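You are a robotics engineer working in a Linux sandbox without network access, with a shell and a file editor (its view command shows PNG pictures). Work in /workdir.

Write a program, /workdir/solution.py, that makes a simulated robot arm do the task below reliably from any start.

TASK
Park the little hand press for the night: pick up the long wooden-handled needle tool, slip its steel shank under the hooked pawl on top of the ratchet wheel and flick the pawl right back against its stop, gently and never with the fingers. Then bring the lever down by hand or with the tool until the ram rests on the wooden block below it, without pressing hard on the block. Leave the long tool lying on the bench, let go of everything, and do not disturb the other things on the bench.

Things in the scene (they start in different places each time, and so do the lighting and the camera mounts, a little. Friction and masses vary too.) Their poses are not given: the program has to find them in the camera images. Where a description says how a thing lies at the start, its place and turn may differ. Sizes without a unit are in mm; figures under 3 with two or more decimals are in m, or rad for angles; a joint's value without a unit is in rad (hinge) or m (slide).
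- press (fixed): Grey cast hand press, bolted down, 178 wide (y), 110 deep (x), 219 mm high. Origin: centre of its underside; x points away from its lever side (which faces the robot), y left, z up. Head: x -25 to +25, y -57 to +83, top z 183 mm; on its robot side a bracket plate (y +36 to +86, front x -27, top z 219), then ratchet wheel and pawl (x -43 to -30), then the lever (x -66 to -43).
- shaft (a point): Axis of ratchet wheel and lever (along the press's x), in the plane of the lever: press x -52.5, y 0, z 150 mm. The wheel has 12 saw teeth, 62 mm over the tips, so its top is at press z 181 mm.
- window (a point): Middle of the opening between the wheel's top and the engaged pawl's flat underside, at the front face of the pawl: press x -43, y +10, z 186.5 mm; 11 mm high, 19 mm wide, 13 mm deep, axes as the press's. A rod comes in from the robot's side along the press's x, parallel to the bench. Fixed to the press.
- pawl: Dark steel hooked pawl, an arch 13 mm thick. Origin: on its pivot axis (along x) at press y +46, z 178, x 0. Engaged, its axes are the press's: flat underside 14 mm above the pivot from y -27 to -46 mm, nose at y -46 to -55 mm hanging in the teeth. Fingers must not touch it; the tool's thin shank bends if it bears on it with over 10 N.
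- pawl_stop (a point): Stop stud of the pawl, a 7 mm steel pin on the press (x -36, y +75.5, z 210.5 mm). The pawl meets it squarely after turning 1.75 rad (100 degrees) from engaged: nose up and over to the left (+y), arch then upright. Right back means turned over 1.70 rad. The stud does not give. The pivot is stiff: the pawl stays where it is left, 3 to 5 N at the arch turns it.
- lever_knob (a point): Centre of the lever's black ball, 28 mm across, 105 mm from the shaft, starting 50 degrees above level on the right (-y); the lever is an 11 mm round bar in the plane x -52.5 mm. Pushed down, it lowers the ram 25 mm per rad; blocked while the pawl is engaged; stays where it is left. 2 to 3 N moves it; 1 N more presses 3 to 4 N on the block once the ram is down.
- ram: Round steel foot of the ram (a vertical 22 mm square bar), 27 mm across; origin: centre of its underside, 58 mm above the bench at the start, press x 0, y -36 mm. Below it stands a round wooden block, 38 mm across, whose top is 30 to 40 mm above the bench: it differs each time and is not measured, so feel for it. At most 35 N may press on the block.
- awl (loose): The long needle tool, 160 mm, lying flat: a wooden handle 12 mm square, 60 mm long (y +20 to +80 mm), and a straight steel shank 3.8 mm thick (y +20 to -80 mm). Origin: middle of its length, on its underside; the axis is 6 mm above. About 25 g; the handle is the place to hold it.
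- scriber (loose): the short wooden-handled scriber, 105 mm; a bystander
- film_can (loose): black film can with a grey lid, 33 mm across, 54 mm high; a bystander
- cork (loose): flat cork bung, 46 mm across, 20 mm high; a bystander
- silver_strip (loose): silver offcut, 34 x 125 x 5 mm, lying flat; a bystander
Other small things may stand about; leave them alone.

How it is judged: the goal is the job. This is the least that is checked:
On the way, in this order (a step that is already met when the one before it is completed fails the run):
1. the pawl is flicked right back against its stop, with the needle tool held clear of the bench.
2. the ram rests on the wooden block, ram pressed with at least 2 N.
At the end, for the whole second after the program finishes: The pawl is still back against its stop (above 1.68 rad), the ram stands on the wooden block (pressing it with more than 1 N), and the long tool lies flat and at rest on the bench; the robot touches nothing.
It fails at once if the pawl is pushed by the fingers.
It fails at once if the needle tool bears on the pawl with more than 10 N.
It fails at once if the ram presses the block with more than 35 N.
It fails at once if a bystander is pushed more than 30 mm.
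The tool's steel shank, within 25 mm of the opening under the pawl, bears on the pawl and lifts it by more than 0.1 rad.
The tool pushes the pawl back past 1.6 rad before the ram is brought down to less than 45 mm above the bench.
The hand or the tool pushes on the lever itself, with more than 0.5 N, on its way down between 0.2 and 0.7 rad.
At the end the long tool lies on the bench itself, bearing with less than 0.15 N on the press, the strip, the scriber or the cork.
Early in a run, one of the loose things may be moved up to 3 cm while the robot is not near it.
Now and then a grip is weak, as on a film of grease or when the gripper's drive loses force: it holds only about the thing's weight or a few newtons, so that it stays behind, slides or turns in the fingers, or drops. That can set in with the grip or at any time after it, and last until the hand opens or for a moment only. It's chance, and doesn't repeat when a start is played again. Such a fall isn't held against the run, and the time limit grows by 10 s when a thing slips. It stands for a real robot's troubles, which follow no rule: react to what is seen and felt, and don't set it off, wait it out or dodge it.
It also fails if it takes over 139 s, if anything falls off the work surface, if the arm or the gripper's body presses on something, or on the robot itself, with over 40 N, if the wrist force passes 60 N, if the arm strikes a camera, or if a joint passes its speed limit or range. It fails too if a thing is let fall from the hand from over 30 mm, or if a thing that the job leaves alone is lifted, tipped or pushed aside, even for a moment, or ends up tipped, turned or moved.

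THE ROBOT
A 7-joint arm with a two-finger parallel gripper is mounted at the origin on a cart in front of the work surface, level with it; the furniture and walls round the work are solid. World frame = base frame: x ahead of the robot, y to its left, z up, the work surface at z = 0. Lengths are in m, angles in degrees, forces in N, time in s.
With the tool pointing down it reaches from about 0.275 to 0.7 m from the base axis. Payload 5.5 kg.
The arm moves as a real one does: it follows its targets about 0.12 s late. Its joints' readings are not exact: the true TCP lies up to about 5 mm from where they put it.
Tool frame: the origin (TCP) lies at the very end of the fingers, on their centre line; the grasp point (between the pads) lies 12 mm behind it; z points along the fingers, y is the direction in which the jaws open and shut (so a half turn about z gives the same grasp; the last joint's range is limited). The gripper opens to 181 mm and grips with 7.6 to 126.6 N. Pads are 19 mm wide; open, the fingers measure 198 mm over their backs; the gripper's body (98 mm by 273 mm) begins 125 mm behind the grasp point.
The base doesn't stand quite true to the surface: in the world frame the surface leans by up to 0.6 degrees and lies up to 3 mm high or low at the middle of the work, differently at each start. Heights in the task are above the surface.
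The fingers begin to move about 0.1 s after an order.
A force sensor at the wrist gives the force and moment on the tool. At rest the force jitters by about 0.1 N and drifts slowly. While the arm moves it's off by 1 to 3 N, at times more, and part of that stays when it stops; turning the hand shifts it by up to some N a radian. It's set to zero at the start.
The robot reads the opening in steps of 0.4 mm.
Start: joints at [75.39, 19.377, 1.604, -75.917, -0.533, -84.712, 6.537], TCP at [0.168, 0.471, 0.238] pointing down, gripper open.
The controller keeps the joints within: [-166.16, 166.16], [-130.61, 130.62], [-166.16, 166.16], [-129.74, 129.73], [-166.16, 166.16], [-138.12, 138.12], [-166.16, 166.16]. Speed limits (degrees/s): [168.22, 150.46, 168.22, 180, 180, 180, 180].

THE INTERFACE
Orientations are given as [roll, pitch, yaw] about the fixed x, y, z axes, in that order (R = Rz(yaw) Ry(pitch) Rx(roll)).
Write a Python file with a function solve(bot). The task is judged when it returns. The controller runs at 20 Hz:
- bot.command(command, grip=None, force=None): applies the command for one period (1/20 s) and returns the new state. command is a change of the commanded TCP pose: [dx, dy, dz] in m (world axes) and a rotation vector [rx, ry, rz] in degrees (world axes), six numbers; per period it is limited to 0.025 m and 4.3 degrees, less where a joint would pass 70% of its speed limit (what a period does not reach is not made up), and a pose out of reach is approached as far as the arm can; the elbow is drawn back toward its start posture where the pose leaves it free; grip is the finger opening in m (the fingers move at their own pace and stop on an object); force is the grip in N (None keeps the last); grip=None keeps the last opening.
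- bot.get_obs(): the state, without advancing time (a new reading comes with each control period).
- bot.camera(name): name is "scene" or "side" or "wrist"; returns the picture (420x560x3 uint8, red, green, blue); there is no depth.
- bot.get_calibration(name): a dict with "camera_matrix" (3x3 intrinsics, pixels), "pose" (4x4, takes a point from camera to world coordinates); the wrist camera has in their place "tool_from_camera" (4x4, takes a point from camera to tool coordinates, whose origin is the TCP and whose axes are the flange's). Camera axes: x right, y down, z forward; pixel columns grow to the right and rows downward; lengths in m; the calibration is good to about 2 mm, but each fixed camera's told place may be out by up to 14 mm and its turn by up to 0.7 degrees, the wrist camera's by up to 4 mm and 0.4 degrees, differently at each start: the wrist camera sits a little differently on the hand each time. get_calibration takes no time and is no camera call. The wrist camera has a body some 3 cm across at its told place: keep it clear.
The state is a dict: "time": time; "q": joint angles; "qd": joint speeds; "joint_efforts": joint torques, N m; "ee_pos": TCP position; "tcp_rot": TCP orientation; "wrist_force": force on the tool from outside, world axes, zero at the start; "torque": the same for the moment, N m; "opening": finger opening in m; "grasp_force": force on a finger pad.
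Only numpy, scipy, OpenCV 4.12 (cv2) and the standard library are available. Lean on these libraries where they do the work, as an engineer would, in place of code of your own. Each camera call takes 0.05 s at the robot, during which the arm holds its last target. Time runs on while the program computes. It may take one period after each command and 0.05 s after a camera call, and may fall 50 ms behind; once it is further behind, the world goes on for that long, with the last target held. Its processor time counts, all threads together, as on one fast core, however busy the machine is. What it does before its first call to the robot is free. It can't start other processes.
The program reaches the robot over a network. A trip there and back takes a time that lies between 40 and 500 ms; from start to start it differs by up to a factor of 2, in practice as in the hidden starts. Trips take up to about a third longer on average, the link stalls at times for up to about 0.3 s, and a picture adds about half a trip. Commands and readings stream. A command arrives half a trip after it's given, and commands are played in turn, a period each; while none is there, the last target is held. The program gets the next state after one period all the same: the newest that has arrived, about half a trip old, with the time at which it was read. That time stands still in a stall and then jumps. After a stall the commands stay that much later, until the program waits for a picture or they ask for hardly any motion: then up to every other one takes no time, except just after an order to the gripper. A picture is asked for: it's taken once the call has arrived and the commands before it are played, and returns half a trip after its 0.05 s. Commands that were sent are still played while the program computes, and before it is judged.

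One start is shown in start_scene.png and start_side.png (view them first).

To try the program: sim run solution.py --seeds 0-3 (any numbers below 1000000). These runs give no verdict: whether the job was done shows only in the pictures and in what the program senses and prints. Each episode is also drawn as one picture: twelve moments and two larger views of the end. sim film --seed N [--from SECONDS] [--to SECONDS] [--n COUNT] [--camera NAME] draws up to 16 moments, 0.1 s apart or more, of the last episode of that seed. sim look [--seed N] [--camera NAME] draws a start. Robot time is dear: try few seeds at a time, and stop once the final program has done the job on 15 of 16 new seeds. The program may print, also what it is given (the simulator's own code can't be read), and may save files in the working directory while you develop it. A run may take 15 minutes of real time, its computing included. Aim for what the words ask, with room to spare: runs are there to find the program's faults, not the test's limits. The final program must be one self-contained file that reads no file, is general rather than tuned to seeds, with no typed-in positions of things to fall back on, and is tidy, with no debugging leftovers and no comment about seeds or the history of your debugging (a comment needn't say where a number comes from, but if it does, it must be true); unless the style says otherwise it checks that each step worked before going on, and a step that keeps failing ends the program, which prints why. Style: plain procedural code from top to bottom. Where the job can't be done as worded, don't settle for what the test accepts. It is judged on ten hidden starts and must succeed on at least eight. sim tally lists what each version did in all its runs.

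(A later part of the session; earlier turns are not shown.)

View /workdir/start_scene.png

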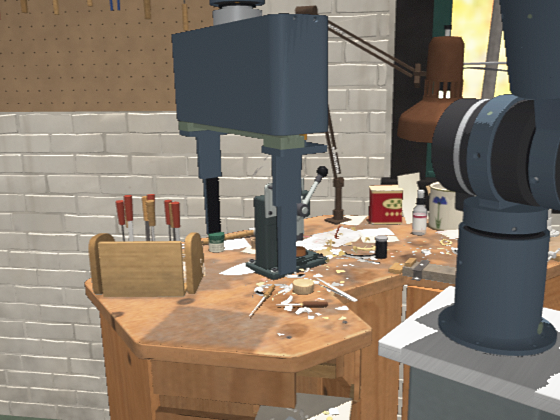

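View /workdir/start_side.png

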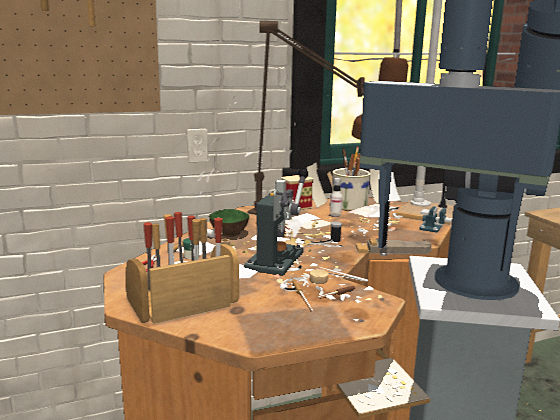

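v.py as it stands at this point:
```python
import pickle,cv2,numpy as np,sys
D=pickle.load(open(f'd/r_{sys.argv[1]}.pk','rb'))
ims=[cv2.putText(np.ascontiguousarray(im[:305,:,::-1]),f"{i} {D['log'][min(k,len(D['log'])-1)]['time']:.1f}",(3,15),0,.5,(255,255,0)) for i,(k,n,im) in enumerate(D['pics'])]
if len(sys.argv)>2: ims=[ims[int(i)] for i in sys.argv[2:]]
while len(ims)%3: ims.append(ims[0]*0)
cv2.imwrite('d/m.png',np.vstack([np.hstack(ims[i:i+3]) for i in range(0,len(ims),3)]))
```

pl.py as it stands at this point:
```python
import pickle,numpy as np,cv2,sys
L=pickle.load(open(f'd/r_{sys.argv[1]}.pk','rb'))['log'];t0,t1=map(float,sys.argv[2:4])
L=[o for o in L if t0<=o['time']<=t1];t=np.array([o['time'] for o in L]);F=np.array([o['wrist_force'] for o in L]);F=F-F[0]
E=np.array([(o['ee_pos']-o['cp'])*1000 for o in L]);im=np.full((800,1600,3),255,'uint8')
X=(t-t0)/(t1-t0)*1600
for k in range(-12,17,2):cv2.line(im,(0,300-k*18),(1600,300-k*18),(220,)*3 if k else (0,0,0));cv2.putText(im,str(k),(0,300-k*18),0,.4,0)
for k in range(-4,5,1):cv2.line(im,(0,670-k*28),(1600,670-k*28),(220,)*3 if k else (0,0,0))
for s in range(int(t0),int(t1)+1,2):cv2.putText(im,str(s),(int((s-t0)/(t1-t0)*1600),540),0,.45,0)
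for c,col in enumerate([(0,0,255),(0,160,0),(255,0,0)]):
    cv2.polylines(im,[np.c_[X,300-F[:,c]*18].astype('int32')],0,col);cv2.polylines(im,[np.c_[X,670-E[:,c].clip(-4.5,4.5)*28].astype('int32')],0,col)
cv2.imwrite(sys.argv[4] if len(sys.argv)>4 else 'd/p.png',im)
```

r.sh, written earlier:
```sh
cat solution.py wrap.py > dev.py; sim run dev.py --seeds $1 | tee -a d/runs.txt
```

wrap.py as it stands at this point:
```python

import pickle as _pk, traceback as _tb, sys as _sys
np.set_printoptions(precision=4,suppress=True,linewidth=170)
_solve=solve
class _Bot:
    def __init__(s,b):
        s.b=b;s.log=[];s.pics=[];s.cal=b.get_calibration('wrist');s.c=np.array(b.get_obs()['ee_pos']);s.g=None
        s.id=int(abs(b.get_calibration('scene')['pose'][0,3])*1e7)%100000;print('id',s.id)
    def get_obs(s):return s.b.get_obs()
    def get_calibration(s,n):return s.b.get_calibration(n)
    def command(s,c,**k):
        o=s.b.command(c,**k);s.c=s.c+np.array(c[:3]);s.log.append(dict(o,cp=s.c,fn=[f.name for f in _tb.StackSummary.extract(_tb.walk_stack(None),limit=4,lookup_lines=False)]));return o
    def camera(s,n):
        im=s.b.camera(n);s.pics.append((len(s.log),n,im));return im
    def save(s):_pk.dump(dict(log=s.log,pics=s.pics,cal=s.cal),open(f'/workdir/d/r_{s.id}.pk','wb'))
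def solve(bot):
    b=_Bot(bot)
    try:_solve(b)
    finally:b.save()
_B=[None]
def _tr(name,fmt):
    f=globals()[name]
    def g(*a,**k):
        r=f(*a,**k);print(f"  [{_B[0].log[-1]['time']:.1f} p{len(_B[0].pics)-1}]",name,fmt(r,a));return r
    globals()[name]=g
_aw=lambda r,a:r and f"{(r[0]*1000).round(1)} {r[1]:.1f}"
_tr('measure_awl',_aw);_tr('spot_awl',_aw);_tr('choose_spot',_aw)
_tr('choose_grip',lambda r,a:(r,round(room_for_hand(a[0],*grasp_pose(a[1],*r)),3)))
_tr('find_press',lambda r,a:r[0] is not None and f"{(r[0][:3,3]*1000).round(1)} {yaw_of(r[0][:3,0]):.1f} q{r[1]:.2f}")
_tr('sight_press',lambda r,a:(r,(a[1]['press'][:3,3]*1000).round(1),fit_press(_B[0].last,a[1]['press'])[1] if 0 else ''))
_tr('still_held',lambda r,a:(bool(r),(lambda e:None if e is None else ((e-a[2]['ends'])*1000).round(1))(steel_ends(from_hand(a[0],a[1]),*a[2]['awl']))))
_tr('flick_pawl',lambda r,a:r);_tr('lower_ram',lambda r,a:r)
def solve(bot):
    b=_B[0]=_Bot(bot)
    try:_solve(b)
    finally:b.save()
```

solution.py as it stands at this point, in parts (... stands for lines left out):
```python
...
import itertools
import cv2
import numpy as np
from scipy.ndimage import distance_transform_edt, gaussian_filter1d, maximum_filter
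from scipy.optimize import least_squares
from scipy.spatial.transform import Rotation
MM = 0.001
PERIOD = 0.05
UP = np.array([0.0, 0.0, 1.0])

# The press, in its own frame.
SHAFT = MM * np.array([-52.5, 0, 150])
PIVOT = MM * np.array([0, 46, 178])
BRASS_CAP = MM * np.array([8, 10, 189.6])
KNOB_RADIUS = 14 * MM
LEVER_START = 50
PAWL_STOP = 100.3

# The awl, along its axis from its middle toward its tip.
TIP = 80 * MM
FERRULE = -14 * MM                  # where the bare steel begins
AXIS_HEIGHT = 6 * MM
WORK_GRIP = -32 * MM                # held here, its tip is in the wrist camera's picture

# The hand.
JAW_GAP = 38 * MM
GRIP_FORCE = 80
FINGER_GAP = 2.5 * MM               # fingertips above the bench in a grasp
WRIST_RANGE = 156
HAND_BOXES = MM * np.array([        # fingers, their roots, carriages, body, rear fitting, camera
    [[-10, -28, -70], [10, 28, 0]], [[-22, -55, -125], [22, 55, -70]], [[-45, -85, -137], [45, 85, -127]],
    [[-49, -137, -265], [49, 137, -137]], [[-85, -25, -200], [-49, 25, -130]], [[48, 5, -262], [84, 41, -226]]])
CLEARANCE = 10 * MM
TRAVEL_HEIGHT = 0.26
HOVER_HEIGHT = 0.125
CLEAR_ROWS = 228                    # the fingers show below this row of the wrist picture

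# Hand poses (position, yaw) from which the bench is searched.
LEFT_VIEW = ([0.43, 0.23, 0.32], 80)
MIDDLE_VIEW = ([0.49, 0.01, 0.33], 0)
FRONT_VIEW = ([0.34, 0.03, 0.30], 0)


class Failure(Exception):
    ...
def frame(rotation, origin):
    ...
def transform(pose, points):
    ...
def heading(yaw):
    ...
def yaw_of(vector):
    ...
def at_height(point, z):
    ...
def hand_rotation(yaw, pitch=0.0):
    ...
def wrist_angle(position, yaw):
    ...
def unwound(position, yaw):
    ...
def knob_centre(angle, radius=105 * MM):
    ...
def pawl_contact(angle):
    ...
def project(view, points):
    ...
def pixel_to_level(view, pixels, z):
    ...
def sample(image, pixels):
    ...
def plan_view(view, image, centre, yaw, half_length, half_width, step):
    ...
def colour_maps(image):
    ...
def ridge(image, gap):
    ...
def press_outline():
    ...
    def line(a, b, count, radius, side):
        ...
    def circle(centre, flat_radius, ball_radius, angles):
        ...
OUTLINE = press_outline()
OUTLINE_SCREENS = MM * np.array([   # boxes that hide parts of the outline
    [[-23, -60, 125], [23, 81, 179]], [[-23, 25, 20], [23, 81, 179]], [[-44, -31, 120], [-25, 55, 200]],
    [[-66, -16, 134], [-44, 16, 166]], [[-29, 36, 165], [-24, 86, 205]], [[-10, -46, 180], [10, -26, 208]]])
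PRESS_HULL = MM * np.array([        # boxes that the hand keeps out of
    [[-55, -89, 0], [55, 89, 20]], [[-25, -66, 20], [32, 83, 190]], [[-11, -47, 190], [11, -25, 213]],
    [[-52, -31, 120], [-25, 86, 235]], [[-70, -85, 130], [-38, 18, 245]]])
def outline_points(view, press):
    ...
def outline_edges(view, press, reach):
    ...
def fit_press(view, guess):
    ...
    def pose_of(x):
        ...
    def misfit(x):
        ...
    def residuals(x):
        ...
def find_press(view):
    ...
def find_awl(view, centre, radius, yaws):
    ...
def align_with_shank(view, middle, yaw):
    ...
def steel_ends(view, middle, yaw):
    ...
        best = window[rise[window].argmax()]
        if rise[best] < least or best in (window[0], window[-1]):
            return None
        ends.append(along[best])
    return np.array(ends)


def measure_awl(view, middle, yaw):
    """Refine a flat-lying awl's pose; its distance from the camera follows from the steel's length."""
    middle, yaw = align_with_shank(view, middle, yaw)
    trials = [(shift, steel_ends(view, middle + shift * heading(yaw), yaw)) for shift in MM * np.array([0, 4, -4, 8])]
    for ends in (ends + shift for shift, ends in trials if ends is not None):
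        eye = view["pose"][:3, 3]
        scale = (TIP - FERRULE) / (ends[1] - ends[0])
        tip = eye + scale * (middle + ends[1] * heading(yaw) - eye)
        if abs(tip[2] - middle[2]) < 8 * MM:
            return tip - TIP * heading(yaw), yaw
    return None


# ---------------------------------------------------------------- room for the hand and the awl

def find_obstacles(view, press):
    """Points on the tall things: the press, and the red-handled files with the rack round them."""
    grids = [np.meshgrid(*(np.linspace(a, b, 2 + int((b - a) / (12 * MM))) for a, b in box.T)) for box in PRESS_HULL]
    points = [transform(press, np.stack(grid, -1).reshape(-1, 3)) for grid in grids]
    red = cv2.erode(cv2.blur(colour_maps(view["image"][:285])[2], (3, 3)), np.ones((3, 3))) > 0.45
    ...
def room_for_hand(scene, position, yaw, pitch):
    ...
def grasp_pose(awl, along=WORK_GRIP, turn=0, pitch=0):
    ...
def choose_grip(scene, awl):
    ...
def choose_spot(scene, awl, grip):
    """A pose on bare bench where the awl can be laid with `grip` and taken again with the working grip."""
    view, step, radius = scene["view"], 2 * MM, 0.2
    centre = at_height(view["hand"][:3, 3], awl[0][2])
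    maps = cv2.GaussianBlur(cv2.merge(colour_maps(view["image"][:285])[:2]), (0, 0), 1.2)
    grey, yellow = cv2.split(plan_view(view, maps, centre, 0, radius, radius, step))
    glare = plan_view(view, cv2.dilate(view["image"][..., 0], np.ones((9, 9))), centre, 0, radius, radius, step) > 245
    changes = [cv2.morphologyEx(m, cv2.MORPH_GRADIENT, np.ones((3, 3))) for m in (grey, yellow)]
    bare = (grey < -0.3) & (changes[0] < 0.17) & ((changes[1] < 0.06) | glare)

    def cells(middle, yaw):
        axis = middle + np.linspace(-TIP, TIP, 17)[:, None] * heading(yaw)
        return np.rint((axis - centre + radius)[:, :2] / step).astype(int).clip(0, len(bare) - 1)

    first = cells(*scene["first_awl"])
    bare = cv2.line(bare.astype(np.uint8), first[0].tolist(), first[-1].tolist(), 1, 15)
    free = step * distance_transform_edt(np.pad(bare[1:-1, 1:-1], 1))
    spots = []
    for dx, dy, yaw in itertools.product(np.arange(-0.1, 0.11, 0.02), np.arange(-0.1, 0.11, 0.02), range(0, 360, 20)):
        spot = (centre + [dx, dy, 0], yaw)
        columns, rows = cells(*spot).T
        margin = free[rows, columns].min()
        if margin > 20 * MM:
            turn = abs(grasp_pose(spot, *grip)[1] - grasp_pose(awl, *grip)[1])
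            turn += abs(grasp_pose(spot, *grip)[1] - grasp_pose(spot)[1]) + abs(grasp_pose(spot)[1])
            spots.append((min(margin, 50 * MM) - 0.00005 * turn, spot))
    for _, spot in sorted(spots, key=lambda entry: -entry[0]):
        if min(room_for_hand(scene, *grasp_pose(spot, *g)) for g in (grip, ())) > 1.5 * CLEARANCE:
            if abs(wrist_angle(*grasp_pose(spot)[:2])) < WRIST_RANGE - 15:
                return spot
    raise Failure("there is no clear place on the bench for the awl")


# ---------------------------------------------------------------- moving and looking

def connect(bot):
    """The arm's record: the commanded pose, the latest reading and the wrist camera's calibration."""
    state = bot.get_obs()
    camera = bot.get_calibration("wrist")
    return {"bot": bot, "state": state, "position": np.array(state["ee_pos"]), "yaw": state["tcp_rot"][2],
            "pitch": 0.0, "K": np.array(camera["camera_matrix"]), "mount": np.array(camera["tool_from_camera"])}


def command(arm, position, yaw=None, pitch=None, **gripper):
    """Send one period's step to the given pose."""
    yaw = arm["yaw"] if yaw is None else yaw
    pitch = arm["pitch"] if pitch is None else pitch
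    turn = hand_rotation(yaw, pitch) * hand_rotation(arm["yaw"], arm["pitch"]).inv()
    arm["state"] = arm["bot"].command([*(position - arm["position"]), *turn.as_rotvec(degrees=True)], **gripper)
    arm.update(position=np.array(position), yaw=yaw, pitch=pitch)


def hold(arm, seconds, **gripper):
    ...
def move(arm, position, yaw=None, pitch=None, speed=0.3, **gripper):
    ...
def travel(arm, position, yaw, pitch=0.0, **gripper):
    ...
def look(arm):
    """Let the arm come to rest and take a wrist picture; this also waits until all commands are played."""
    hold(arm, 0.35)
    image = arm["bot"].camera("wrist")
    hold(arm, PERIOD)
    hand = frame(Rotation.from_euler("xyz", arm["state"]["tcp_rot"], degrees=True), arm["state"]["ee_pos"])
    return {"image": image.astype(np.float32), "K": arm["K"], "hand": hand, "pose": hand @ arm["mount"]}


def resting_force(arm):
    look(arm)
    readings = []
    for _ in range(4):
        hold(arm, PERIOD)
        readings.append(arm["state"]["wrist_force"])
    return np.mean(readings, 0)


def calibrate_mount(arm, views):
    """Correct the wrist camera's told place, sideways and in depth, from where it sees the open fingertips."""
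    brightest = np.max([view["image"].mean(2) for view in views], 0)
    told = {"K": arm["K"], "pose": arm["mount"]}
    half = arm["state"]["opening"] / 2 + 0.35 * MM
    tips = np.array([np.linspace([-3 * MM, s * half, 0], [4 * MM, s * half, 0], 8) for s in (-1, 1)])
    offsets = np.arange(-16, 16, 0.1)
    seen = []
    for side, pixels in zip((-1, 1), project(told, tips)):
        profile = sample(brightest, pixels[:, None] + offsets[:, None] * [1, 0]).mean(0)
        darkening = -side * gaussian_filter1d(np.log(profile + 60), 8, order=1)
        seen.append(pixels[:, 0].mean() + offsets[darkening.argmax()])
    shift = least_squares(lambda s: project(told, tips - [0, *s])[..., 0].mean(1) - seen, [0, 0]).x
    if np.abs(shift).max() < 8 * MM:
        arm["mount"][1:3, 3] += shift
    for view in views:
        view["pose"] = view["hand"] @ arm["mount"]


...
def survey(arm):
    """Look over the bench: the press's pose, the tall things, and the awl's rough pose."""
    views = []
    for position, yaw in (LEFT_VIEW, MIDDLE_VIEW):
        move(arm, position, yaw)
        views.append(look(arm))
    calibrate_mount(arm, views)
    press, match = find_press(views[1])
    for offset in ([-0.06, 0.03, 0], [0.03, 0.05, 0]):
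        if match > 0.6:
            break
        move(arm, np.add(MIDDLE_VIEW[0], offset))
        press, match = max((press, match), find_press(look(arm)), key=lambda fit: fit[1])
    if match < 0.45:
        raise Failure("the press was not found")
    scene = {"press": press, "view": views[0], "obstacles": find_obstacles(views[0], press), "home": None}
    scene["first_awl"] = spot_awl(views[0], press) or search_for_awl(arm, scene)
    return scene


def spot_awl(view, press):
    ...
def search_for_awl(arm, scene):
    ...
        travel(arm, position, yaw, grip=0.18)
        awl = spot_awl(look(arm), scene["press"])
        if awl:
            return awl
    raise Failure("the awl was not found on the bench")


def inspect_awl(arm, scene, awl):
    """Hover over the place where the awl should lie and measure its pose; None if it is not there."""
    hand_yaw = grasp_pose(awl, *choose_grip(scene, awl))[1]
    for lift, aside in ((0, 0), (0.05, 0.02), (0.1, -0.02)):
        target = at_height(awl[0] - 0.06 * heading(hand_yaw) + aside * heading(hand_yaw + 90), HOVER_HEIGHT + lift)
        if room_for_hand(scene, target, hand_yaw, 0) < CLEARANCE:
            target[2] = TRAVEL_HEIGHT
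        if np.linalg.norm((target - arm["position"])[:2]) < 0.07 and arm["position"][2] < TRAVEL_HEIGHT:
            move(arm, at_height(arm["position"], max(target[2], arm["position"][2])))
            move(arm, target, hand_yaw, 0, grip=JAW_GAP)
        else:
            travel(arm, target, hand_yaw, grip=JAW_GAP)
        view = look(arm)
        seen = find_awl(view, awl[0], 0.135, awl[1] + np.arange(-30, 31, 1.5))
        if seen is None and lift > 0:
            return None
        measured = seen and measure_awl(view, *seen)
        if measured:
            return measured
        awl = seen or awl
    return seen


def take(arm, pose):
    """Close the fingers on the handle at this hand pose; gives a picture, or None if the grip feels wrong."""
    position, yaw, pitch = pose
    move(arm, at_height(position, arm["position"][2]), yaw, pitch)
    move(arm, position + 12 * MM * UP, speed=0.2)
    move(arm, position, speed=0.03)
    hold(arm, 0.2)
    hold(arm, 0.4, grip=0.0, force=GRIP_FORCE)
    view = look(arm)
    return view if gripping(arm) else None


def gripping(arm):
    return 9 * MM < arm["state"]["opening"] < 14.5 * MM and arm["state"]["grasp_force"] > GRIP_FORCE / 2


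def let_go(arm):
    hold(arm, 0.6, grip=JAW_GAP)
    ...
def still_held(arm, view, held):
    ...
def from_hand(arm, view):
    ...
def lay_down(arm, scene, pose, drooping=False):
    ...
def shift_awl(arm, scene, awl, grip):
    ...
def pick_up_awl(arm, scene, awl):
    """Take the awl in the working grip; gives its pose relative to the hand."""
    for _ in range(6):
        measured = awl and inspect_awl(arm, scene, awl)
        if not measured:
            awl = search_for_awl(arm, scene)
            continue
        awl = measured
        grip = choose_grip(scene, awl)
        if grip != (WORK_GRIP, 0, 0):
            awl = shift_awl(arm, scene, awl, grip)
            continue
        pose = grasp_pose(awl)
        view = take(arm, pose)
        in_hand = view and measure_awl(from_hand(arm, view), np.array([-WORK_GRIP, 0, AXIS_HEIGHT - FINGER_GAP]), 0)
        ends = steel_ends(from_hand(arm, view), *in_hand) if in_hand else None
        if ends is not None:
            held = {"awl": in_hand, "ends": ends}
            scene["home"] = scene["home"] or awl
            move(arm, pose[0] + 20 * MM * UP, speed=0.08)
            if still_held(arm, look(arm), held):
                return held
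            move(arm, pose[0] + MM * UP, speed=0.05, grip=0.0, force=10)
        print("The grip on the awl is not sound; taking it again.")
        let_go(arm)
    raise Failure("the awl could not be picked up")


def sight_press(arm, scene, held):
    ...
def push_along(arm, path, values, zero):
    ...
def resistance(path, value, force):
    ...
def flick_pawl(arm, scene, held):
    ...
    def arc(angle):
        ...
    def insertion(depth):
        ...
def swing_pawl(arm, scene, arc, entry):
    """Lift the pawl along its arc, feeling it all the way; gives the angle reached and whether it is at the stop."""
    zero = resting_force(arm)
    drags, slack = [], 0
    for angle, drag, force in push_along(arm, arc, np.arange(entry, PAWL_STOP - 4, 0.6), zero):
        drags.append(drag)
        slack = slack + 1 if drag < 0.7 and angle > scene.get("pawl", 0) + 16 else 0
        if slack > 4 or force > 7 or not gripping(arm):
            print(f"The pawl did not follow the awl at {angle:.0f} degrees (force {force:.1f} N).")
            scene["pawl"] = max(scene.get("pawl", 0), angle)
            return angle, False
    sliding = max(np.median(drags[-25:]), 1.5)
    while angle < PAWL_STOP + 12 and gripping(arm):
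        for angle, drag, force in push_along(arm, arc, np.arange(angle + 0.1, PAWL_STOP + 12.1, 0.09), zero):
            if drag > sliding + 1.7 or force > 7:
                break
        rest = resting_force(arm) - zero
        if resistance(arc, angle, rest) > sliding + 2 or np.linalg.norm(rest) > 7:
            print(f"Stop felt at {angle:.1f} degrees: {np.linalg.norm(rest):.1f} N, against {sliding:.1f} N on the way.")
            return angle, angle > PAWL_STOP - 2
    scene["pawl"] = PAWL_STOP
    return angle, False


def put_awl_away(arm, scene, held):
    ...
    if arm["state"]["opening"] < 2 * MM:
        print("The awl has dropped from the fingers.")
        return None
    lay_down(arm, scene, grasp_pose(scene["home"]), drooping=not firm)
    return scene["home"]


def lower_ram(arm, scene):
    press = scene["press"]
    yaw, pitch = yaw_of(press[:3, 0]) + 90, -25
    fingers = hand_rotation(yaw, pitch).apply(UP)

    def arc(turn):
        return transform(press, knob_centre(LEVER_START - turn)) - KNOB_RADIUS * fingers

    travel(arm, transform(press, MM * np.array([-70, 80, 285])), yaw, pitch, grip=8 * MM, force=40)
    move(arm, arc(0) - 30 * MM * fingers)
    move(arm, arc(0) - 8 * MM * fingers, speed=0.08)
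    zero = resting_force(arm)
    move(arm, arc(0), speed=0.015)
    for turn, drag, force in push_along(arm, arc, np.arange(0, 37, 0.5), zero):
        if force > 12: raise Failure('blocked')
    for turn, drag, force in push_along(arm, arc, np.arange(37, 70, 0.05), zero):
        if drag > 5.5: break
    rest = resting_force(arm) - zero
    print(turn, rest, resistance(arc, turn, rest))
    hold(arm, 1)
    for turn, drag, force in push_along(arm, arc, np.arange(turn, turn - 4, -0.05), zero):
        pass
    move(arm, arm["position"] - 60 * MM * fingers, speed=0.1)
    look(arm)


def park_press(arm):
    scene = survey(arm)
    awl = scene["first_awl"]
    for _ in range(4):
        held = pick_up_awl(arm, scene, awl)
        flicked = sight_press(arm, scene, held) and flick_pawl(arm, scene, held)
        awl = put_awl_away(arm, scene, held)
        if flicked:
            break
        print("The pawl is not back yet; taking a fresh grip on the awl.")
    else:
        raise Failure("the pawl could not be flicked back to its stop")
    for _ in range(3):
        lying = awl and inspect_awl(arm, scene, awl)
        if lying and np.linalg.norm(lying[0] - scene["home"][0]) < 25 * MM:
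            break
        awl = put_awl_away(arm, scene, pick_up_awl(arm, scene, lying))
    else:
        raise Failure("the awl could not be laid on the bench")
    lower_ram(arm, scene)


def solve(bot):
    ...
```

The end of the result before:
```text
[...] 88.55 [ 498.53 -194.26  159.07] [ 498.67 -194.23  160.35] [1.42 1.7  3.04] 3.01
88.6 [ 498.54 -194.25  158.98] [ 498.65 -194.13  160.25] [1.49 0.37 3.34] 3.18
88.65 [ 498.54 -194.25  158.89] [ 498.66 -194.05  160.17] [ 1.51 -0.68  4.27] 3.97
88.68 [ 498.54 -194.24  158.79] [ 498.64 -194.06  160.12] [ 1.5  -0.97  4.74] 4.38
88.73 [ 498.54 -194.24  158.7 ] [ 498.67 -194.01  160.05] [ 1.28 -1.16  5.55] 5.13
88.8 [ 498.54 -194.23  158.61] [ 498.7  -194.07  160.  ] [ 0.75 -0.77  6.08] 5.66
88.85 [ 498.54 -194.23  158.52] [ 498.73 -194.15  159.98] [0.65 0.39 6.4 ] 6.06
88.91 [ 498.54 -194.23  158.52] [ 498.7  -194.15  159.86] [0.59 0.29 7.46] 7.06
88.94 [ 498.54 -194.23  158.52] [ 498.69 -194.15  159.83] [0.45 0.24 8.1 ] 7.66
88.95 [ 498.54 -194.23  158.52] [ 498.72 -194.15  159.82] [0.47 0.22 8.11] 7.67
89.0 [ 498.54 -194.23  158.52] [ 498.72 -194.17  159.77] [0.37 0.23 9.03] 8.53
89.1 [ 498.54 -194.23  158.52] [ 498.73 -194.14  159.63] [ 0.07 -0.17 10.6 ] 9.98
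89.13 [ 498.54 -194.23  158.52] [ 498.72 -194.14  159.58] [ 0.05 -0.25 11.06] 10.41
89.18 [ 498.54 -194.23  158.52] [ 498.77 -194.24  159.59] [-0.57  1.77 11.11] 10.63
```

```bash
cd /workdir; python3 - <<'E'
s=open('solution.py').read()
def between(a,b,new):
    global s
    i=s.index(a);j=s.index(b,i);s=s[:i]+new+s[j:]
def rep(a,b):
    global s
    assert s.count(a)==1,a
    s=s.replace(a,b)
rep('PAWL_STOP = 100.3\n','PAWL_STOP = 100.3\nBLOCK_TURNS = (41.2, 64.2)          # lever travel to the tallest and to the shortest block\n')
rep('UP = np','DEADLINE = 133\nUP = np')
rep('CLEAR_ROWS = 228                    # the fingers show below this row of the wrist picture\n','''
# The wrist picture.
CLEAR_ROWS = 228                    # the fingers show below this row
OPEN_ROWS = 285                     # and the gripper's body below this one
BENCH_GREY = -0.25                  # the bench's wood stays under this level in the first colour map
''')
s=s.replace('[:285]','[:OPEN_ROWS]')
rep('(grey < -0.3)','(grey < BENCH_GREY)')
between('def measure_awl','# ---------------------------------------------------------------- room','''def measure_awl(view, middle, yaw, tolerance):
    """Refine a flat-lying awl's pose; its distance from the camera follows from the steel's length.

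    Gives None if the tip is not on plain bench, or the height differs from the guess by over `tolerance`.
    """
    middle, yaw = align_with_shank(view, middle, yaw)
    eye, grey = view["pose"][:3, 3], colour_maps(view["image"])[0]
    for shift in MM * np.array([0, 4, -4, 8, -8]):
        ends = steel_ends(view, middle + shift * heading(yaw), yaw)
        if ends is None:
            continue
        tip = middle + (shift + ends[1]) * heading(yaw)
        around = plan_view(view, grey, tip, yaw, 2 * MM, 3.5 * MM, 0.5 * MM)[[0, 1, -2, -1]]
        tip = eye + (tip - eye) * (TIP - FERRULE) / (ends[1] - ends[0])
        if np.percentile(around, 80) < BENCH_GREY and abs(tip[2] - middle[2]) < tolerance:
            return tip - TIP * heading(yaw), yaw
    return None


''')
between('def connect','def command','''def connect(bot):
    """The arm's record: the commanded pose, the readings, the link's delays and the camera's calibration."""
    state = bot.get_obs()
    camera = bot.get_calibration("wrist")
    return {"bot": bot, "state": state, "readings": [state], "trips": [],
            "position": np.array(state["ee_pos"]), "yaw": state["tcp_rot"][2], "pitch": 0.0,
            "K": np.array(camera["camera_matrix"]), "mount": np.array(camera["tool_from_camera"])}


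''')
rep('''    arm.update(position=np''','''    arm["readings"].append(arm["state"])
    arm.update(position=np''')
rep('''    image = arm["bot"].camera("wrist")
    hold(arm, PERIOD)
''','''    asked = arm["state"]["time"]
    image = arm["bot"].camera("wrist")
    hold(arm, PERIOD)
    arm["trips"].append((arm["state"]["time"] - asked - 2 * PERIOD) / 1.5)
''')
between('def resting_force','def calibrate_mount','''def resting_force(arm):
    look(arm)
    hold(arm, 3 * PERIOD)
    return np.mean([state["wrist_force"] for state in arm["readings"][-4:]], 0)


''')
rep('''"home": None}''','''
             "home": None, "pawl": 0.0}''')
rep('''find_obstacles(views[0], press), \n''','''find_obstacles(views[0], press),\n''')
between('def inspect_awl','def gripping','''def inspect_awl(arm, scene, awl):
    """Hover where the awl should lie; gives its pose (None if it is not there) and whether that is exact."""
    hand_yaw = grasp_pose(awl, *choose_grip(scene, awl))[1]
    for lift in (0, 0.07):
        target = at_height(awl[0] - (0.06 - 0.2 * lift) * heading(hand_yaw), HOVER_HEIGHT + lift)
        if room_for_hand(scene, target, hand_yaw, 0) < CLEARANCE:
            target[2] = TRAVEL_HEIGHT
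        if np.linalg.norm((target - arm["position"])[:2]) < 0.07 and arm["position"][2] < TRAVEL_HEIGHT:
            move(arm, at_height(arm["position"], max(target[2], arm["position"][2])))
            move(arm, target, hand_yaw, 0, grip=JAW_GAP)
        else:
            travel(arm, target, hand_yaw, grip=JAW_GAP)
        view = look(arm)
        seen = find_awl(view, awl[0], 0.135, awl[1] + np.arange(-30, 31, 1.5))
        measured = seen and measure_awl(view, *seen, tolerance=7 * MM)
        if measured:
            return measured, True
        awl = seen or awl
    return seen and align_with_shank(view, *seen), False


def take(arm, pose):
    """Close the fingers on the handle at this hand pose; gives a picture, or None if the grip feels wrong."""
    position, yaw, pitch = pose
    move(arm, at_height(position, arm["position"][2]), yaw, pitch)
    move(arm, position + 12 * MM * UP, speed=0.2)
    move(arm, position, speed=0.03)
    hold(arm, 0.2)
    hold(arm, 0.4, grip=0.0, force=LIGHT_FORCE)
    move(arm, position + MM * UP)       # ease off the bench before the grip becomes rigid
    hold(arm, 0.15, grip=0.0, force=GRIP_FORCE)
    view = look(arm)
    return view if gripping(arm) else None


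''')
rep('GRIP_FORCE = 80\n','GRIP_FORCE = 80\nLIGHT_FORCE = 10                    # lets the awl settle in the fingers\n')
s=s.replace('force=10)','force=LIGHT_FORCE)')
between('        measured = awl and inspect_awl','        pose = grasp_pose(awl)','''        awl, exact = inspect_awl(arm, scene, awl or search_for_awl(arm, scene))
        if awl is None:
            continue
        grip = choose_grip(scene, awl)
        if not exact or grip != (WORK_GRIP, 0, 0):
            awl = shift_awl(arm, scene, awl if exact else (awl[0] + 2 * MM * UP, awl[1]), grip)
            continue
''')
rep('''        in_hand = view and measure_awl(from_hand(arm, view), np.array([-WORK_GRIP, 0, AXIS_HEIGHT - FINGER_GAP]), 0)
''','''        expected = np.array([-WORK_GRIP, 0, AXIS_HEIGHT - FINGER_GAP])
        in_hand = view and measure_awl(from_hand(arm, view), expected, 0, tolerance=4.5 * MM)
''')
s=s.replace('scene.get("pawl", 0)','scene["pawl"]')
rep('''        if resistance(arc, angle, rest) > sliding + 2 or np.linalg.norm(rest) > 7:
''','''        extra = resistance(arc, angle, rest) - sliding
        if extra > (2 if angle > PAWL_STOP + 1.5 else 3.2) or np.linalg.norm(rest) > 7:
''')
between('def lower_ram','def park_press','''def lever_reading(press, state, zero):
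    """The force at the knob that turns the lever down, from the hand's moment about the shaft."""
    reach = transform(np.linalg.inv(press), state["ee_pos"]) - SHAFT
    return -np.cross(reach, (state["wrist_force"] - zero) @ press[:3, :3])[0] / (105 * MM)


def lower_ram(arm, scene):
    """Push the knob down with the fingertips, the hand leaning away from the far side of the bench."""
    press = scene["press"]
    yaw, pitch = yaw_of(press[:3, 0]) + 90, -25
    fingers = hand_rotation(yaw, pitch).apply(UP)

    def arc(turn):
        return transform(press, knob_centre(LEVER_START - turn)) - KNOB_RADIUS * fingers

    def load(states):
        return np.array([lever_reading(press, state, zero) for state in states])

    travel(arm, transform(press, MM * np.array([-70, 80, 285])), yaw, pitch, grip=8 * MM, force=40)
    move(arm, arc(-6) - 20 * MM * fingers)
    move(arm, arc(-6), speed=0.08)
    zero = resting_force(arm)
    try:
        for turn in np.arange(-6, 12, 0.25):
            command(arm, arc(turn))
            if load(arm["readings"][-2:]).min() > 1.3:
                break
        else:
            raise Failure("the lever's knob was not felt")
        turns = np.arange(-6, 12, 0.1)
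        misses = [(arc(t) - arm["readings"][-2]["ee_pos"]) @ fingers for t in turns]
        offset = np.interp(0, misses, turns)
        # The pace tapers so that the arm does not overshoot into the tallest block.
        while turn < BLOCK_TURNS[0] + offset - 2:
            turn += np.clip((BLOCK_TURNS[0] + offset - 1.5 - turn) / 10, 0.05, 0.6)
            command(arm, arc(turn))
            if load(arm["readings"][-2:]).min() > 8:
                raise Failure("the lever is blocked")
        feel_for_block(arm, arc, load, turn, BLOCK_TURNS[1] + offset + 4)
    finally:
        move(arm, arm["position"] - 25 * MM * fingers, speed=0.1)


def feel_for_block(arm, arc, load, turn, last_turn):
    """Creep on until the lever's load rises, back off at once, and check that the rise was real.

    The block is stiff, so the pace keeps the travel that is under way in the link to about half a millimetre.
    """
    pace = 0.27 / (np.median(arm["trips"]) + 0.05)
    drags, rise = list(load(arm["readings"][-40:])), 0.9
    for _ in range(6):
        while load(arm["readings"][-2:]).min() < np.median(drags[-60:]) + rise:
            if turn > last_turn:
                raise Failure("the ram did not meet the block")
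            now, before = arm["state"]["time"], arm["readings"][-3]["time"]
            if now > before:
                needed = (last_turn - 3 - turn) / max(DEADLINE - now, 1)
                turn += PERIOD * np.clip(needed, pace, 1.6 * pace)
                drags += [drag for drag in load([arm["state"]]) if drag > 1]
            command(arm, arc(turn))
        first = len(arm["readings"]) - 1
        move(arm, arc(turn - 5), speed=0.05)
        hold(arm, 0.5)
        look(arm)
        low = arm["readings"][first]["ee_pos"][2] + 0.3 * MM
        pressed = load(state for state in arm["readings"][first:] if state["ee_pos"][2] < low)
        extra = np.sort(pressed)[-2:].mean() - np.median(drags[-60:])
        if extra > 2:
            print(f"Block felt after {turn:.1f} degrees: {extra:.1f} N more on the knob.")
            return
        turn, rise = turn - 1.5, min(rise + 0.3, 1.8)
        move(arm, arc(turn), speed=0.005)
    raise Failure("the block could not be felt for certain")


''')
rep('''        lying = awl and inspect_awl(arm, scene, awl)
''','''        lying = awl and inspect_awl(arm, scene, awl)[0]
''')
open('solution.py','w').write(s)
s=open('wrap.py').read()
rep("_tr('lower_ram',lambda r,a:r)","_tr('lower_ram',lambda r,a:('trip',np.median(a[0]['trips']).round(2)));_tr('feel_for_block',lambda r,a:(round(a[3],1),round(a[4]-68.2,1)))")
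s+='''
_sw=swing_pawl
def swing_pawl(arm,scene,arc,entry):
    n=len(arm['readings']);r=_sw(arm,scene,arc,entry);R=arm['readings'][n+8:];F=np.array([o['wrist_force'] for o in R]);F-=F[:3].mean(0)
    k=np.argmax(F[:,2]<-1);print('    gap to pawl mm',round((R[k-1]['ee_pos'][2]-R[0]['ee_pos'][2])*1000,1),'max',np.linalg.norm(F,axis=1).max().round(1));return r
'''
open('wrap.py','w').write(s)
E
sh r.sh 1-3
```

```text
seed 1: ran (97.92 s, 0.64 s of it while the program computed)
  peaks (forces smoothed over 0.04 s; joint_speed as a share of its limit): {'wrist_N': 14.98, 'joint_speed': 0.57}
  printed:
    id 25445
      [5.2 p1] find_press [635.7 -36.2   2.7] 17.6 q0.66
      [5.2 p1] spot_awl [468.3 159.3   8.7] 116.0
      [5.2 p1] choose_grip ((-0.066, 180, 0), np.float64(0.006))
      [9.1 p2] measure_awl [493.8 160.6   9.9] 117.0
      [9.1 p2] choose_grip ((-0.066, 180, 0), np.float64(0.005))
      [9.1 p2] choose_spot [450.5 271.1   9.9] 60.0
      [20.9 p4] choose_grip ((-0.032, 0, 0), np.float64(0.017))
      [25.7 p5] measure_awl [442.1 269.8   7.6] 62.5
      [25.7 p5] choose_grip ((-0.032, 0, 0), np.float64(0.019))
      [29.8 p6] measure_awl [32.2  3.   4.5] 0.6
      [31.3 p7] still_held (True, array([0., 0.]))
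      [35.6 p8] still_held (True, array([ 0.1, -0.3]))
      [35.6 p8] sight_press (True, array([633.9, -36.3,   1.4]), '')
    Stop felt at 106.4 degrees: 5.8 N, against 2.8 N on the way.
        gap to pawl mm 3.6 max 5.9
      [60.4 p11] flick_pawl True
      [63.7 p12] still_held (True, array([0., 0.]))
      [66.9 p12] choose_grip ((-0.032, 0, 0), np.float64(0.019))
      [69.2 p13] measure_awl [439.3 269.1   5.6] 61.4
    Block felt after 49.2 degrees: 4.6 N more on the knob.
      [94.7 p15] feel_for_block (np.float64(42.4), np.float64(3.2))
      [95.1 p15] lower_ram ('trip', np.float64(0.44))
    The press is parked.
seed 2: ran (128.14 s, 0.59 s of it while the program computed)
  peaks (forces smoothed over 0.04 s; joint_speed as a share of its limit): {'wrist_N': 16.71, 'joint_speed': 0.42}
  printed:
    id 39179
      [5.3 p1] find_press [573.1 -42.1   0.9] 0.5 q0.79
      [5.3 p1] spot_awl [516.1 319.    6.9] 172.0
      [5.3 p1] choose_grip ((-0.032, 0, -12), np.float64(0.019))
      [10.6 p2] measure_awl None
      [12.8 p3] measure_awl [535.1 334.9  10.5] 172.9
      [12.8 p3] choose_grip ((-0.032, 0, -12), np.float64(0.015))
      [12.8 p3] choose_spot [410.5 271.1  10.5] 40.0
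      [25.8 p5] choose_grip ((-0.032, 0, 0), np.float64(0.063))
      [28.4 p6] measure_awl [410.6 270.8   5.5] 40.1
      [28.4 p6] choose_grip ((-0.032, 0, 0), np.float64(0.061))
      [32.5 p7] measure_awl [33.8 -0.2  5.5] 0.0
      [34.1 p8] still_held (True, array([0. , 0.1]))
      [38.4 p9] still_held (True, array([ 0. , -0.2]))
      [38.4 p9] sight_press (True, array([571.6, -41.3,  -1.1]), '')
    Stop felt at 106.4 degrees: 6.2 N, against 2.6 N on the way.
        gap to pawl mm 6.2 max 6.3
      [63.2 p12] flick_pawl True
      [66.3 p13] still_held (True, array([0., 0.]))
      [69.6 p13] choose_grip ((-0.032, 0, 0), np.float64(0.061))
      [71.8 p14] measure_awl [410.7 270.1   5.9] 39.9
    Block felt after 61.4 degrees: 5.3 N more on the knob.
      [124.9 p16] feel_for_block (np.float64(39.6), np.float64(0.4))
      [125.3 p16] lower_ram ('trip', np.float64(0.44))
    The press is parked.
seed 3: ran (110.66 s, 0.65 s of it while the program computed)
  peaks (forces smoothed over 0.04 s; joint_speed as a share of its limit): {'wrist_N': 15.17, 'joint_speed': 0.54}
  printed:
    id 54523
      [5.7 p1] find_press [515.4 -32.1  -3.3] -14.6 q0.64
      [5.7 p1] spot_awl [387.  258.7   2.7] 294.0
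      [5.7 p1] choose_grip ((-0.032, 0, 0), np.float64(0.073))
      [10.3 p2] measure_awl None
      [12.7 p3] measure_awl [407. 257.   5.] 295.8
      [12.7 p3] choose_grip ((-0.032, 0, 0), np.float64(0.065))
      [17.4 p4] measure_awl [32.7 -0.2  2. ] 0.3
      [19.1 p5] still_held (True, array([0., 0.]))
      [23.8 p6] still_held (True, array([-0.1, -0.2]))
      [23.8 p6] sight_press (True, array([518.1, -29. ,  -3.9]), '')
    Stop felt at 104.6 degrees: 6.1 N, against 3.0 N on the way.
        gap to pawl mm 7.1 max 6.2
      [48.2 p9] flick_pawl True
      [51.3 p10] still_held (True, array([ 0. , -0.3]))
      [54.7 p10] choose_grip ((-0.032, 0, 0), np.float64(0.065))
      [57.1 p11] measure_awl None
      [59.5 p12] measure_awl [406.2 255.2   4.5] 297.0
    Block felt after 54.3 degrees: 3.4 N more on the knob.
      [107.0 p14] feel_for_block (np.float64(40.3), np.float64(1.0))
      [107.4 p14] lower_ram ('trip', np.float64(0.59))
    The press is parked.
seed 1 drawn, picture: /workdir/pics/film_22_1.png
seed 2 drawn, picture: /workdir/pics/film_22_2.png
seed 3 drawn, picture: /workdir/pics/film_22_3.png
3 run
```

```bash
cd /workdir; python3 v.py 25445 0 1 2 3 5 6 8 9 11; mv d/m.png d/m1.png;  python3 v.py 39179 0 2 3; mv d/m.png d/m2.png; python3 v.py 54523 0 1 2 3 4 6 7 9 11; python3 -c "
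import cv2,numpy as np
cv2.imwrite('d/m.png',np.vstack([cv2.imread(f'd/m{k}.png') for k in ('1','2','')]))"; python3 pl.py 54523 62 108
```

View /workdir/d/m.png

View /workdir/d/p.png

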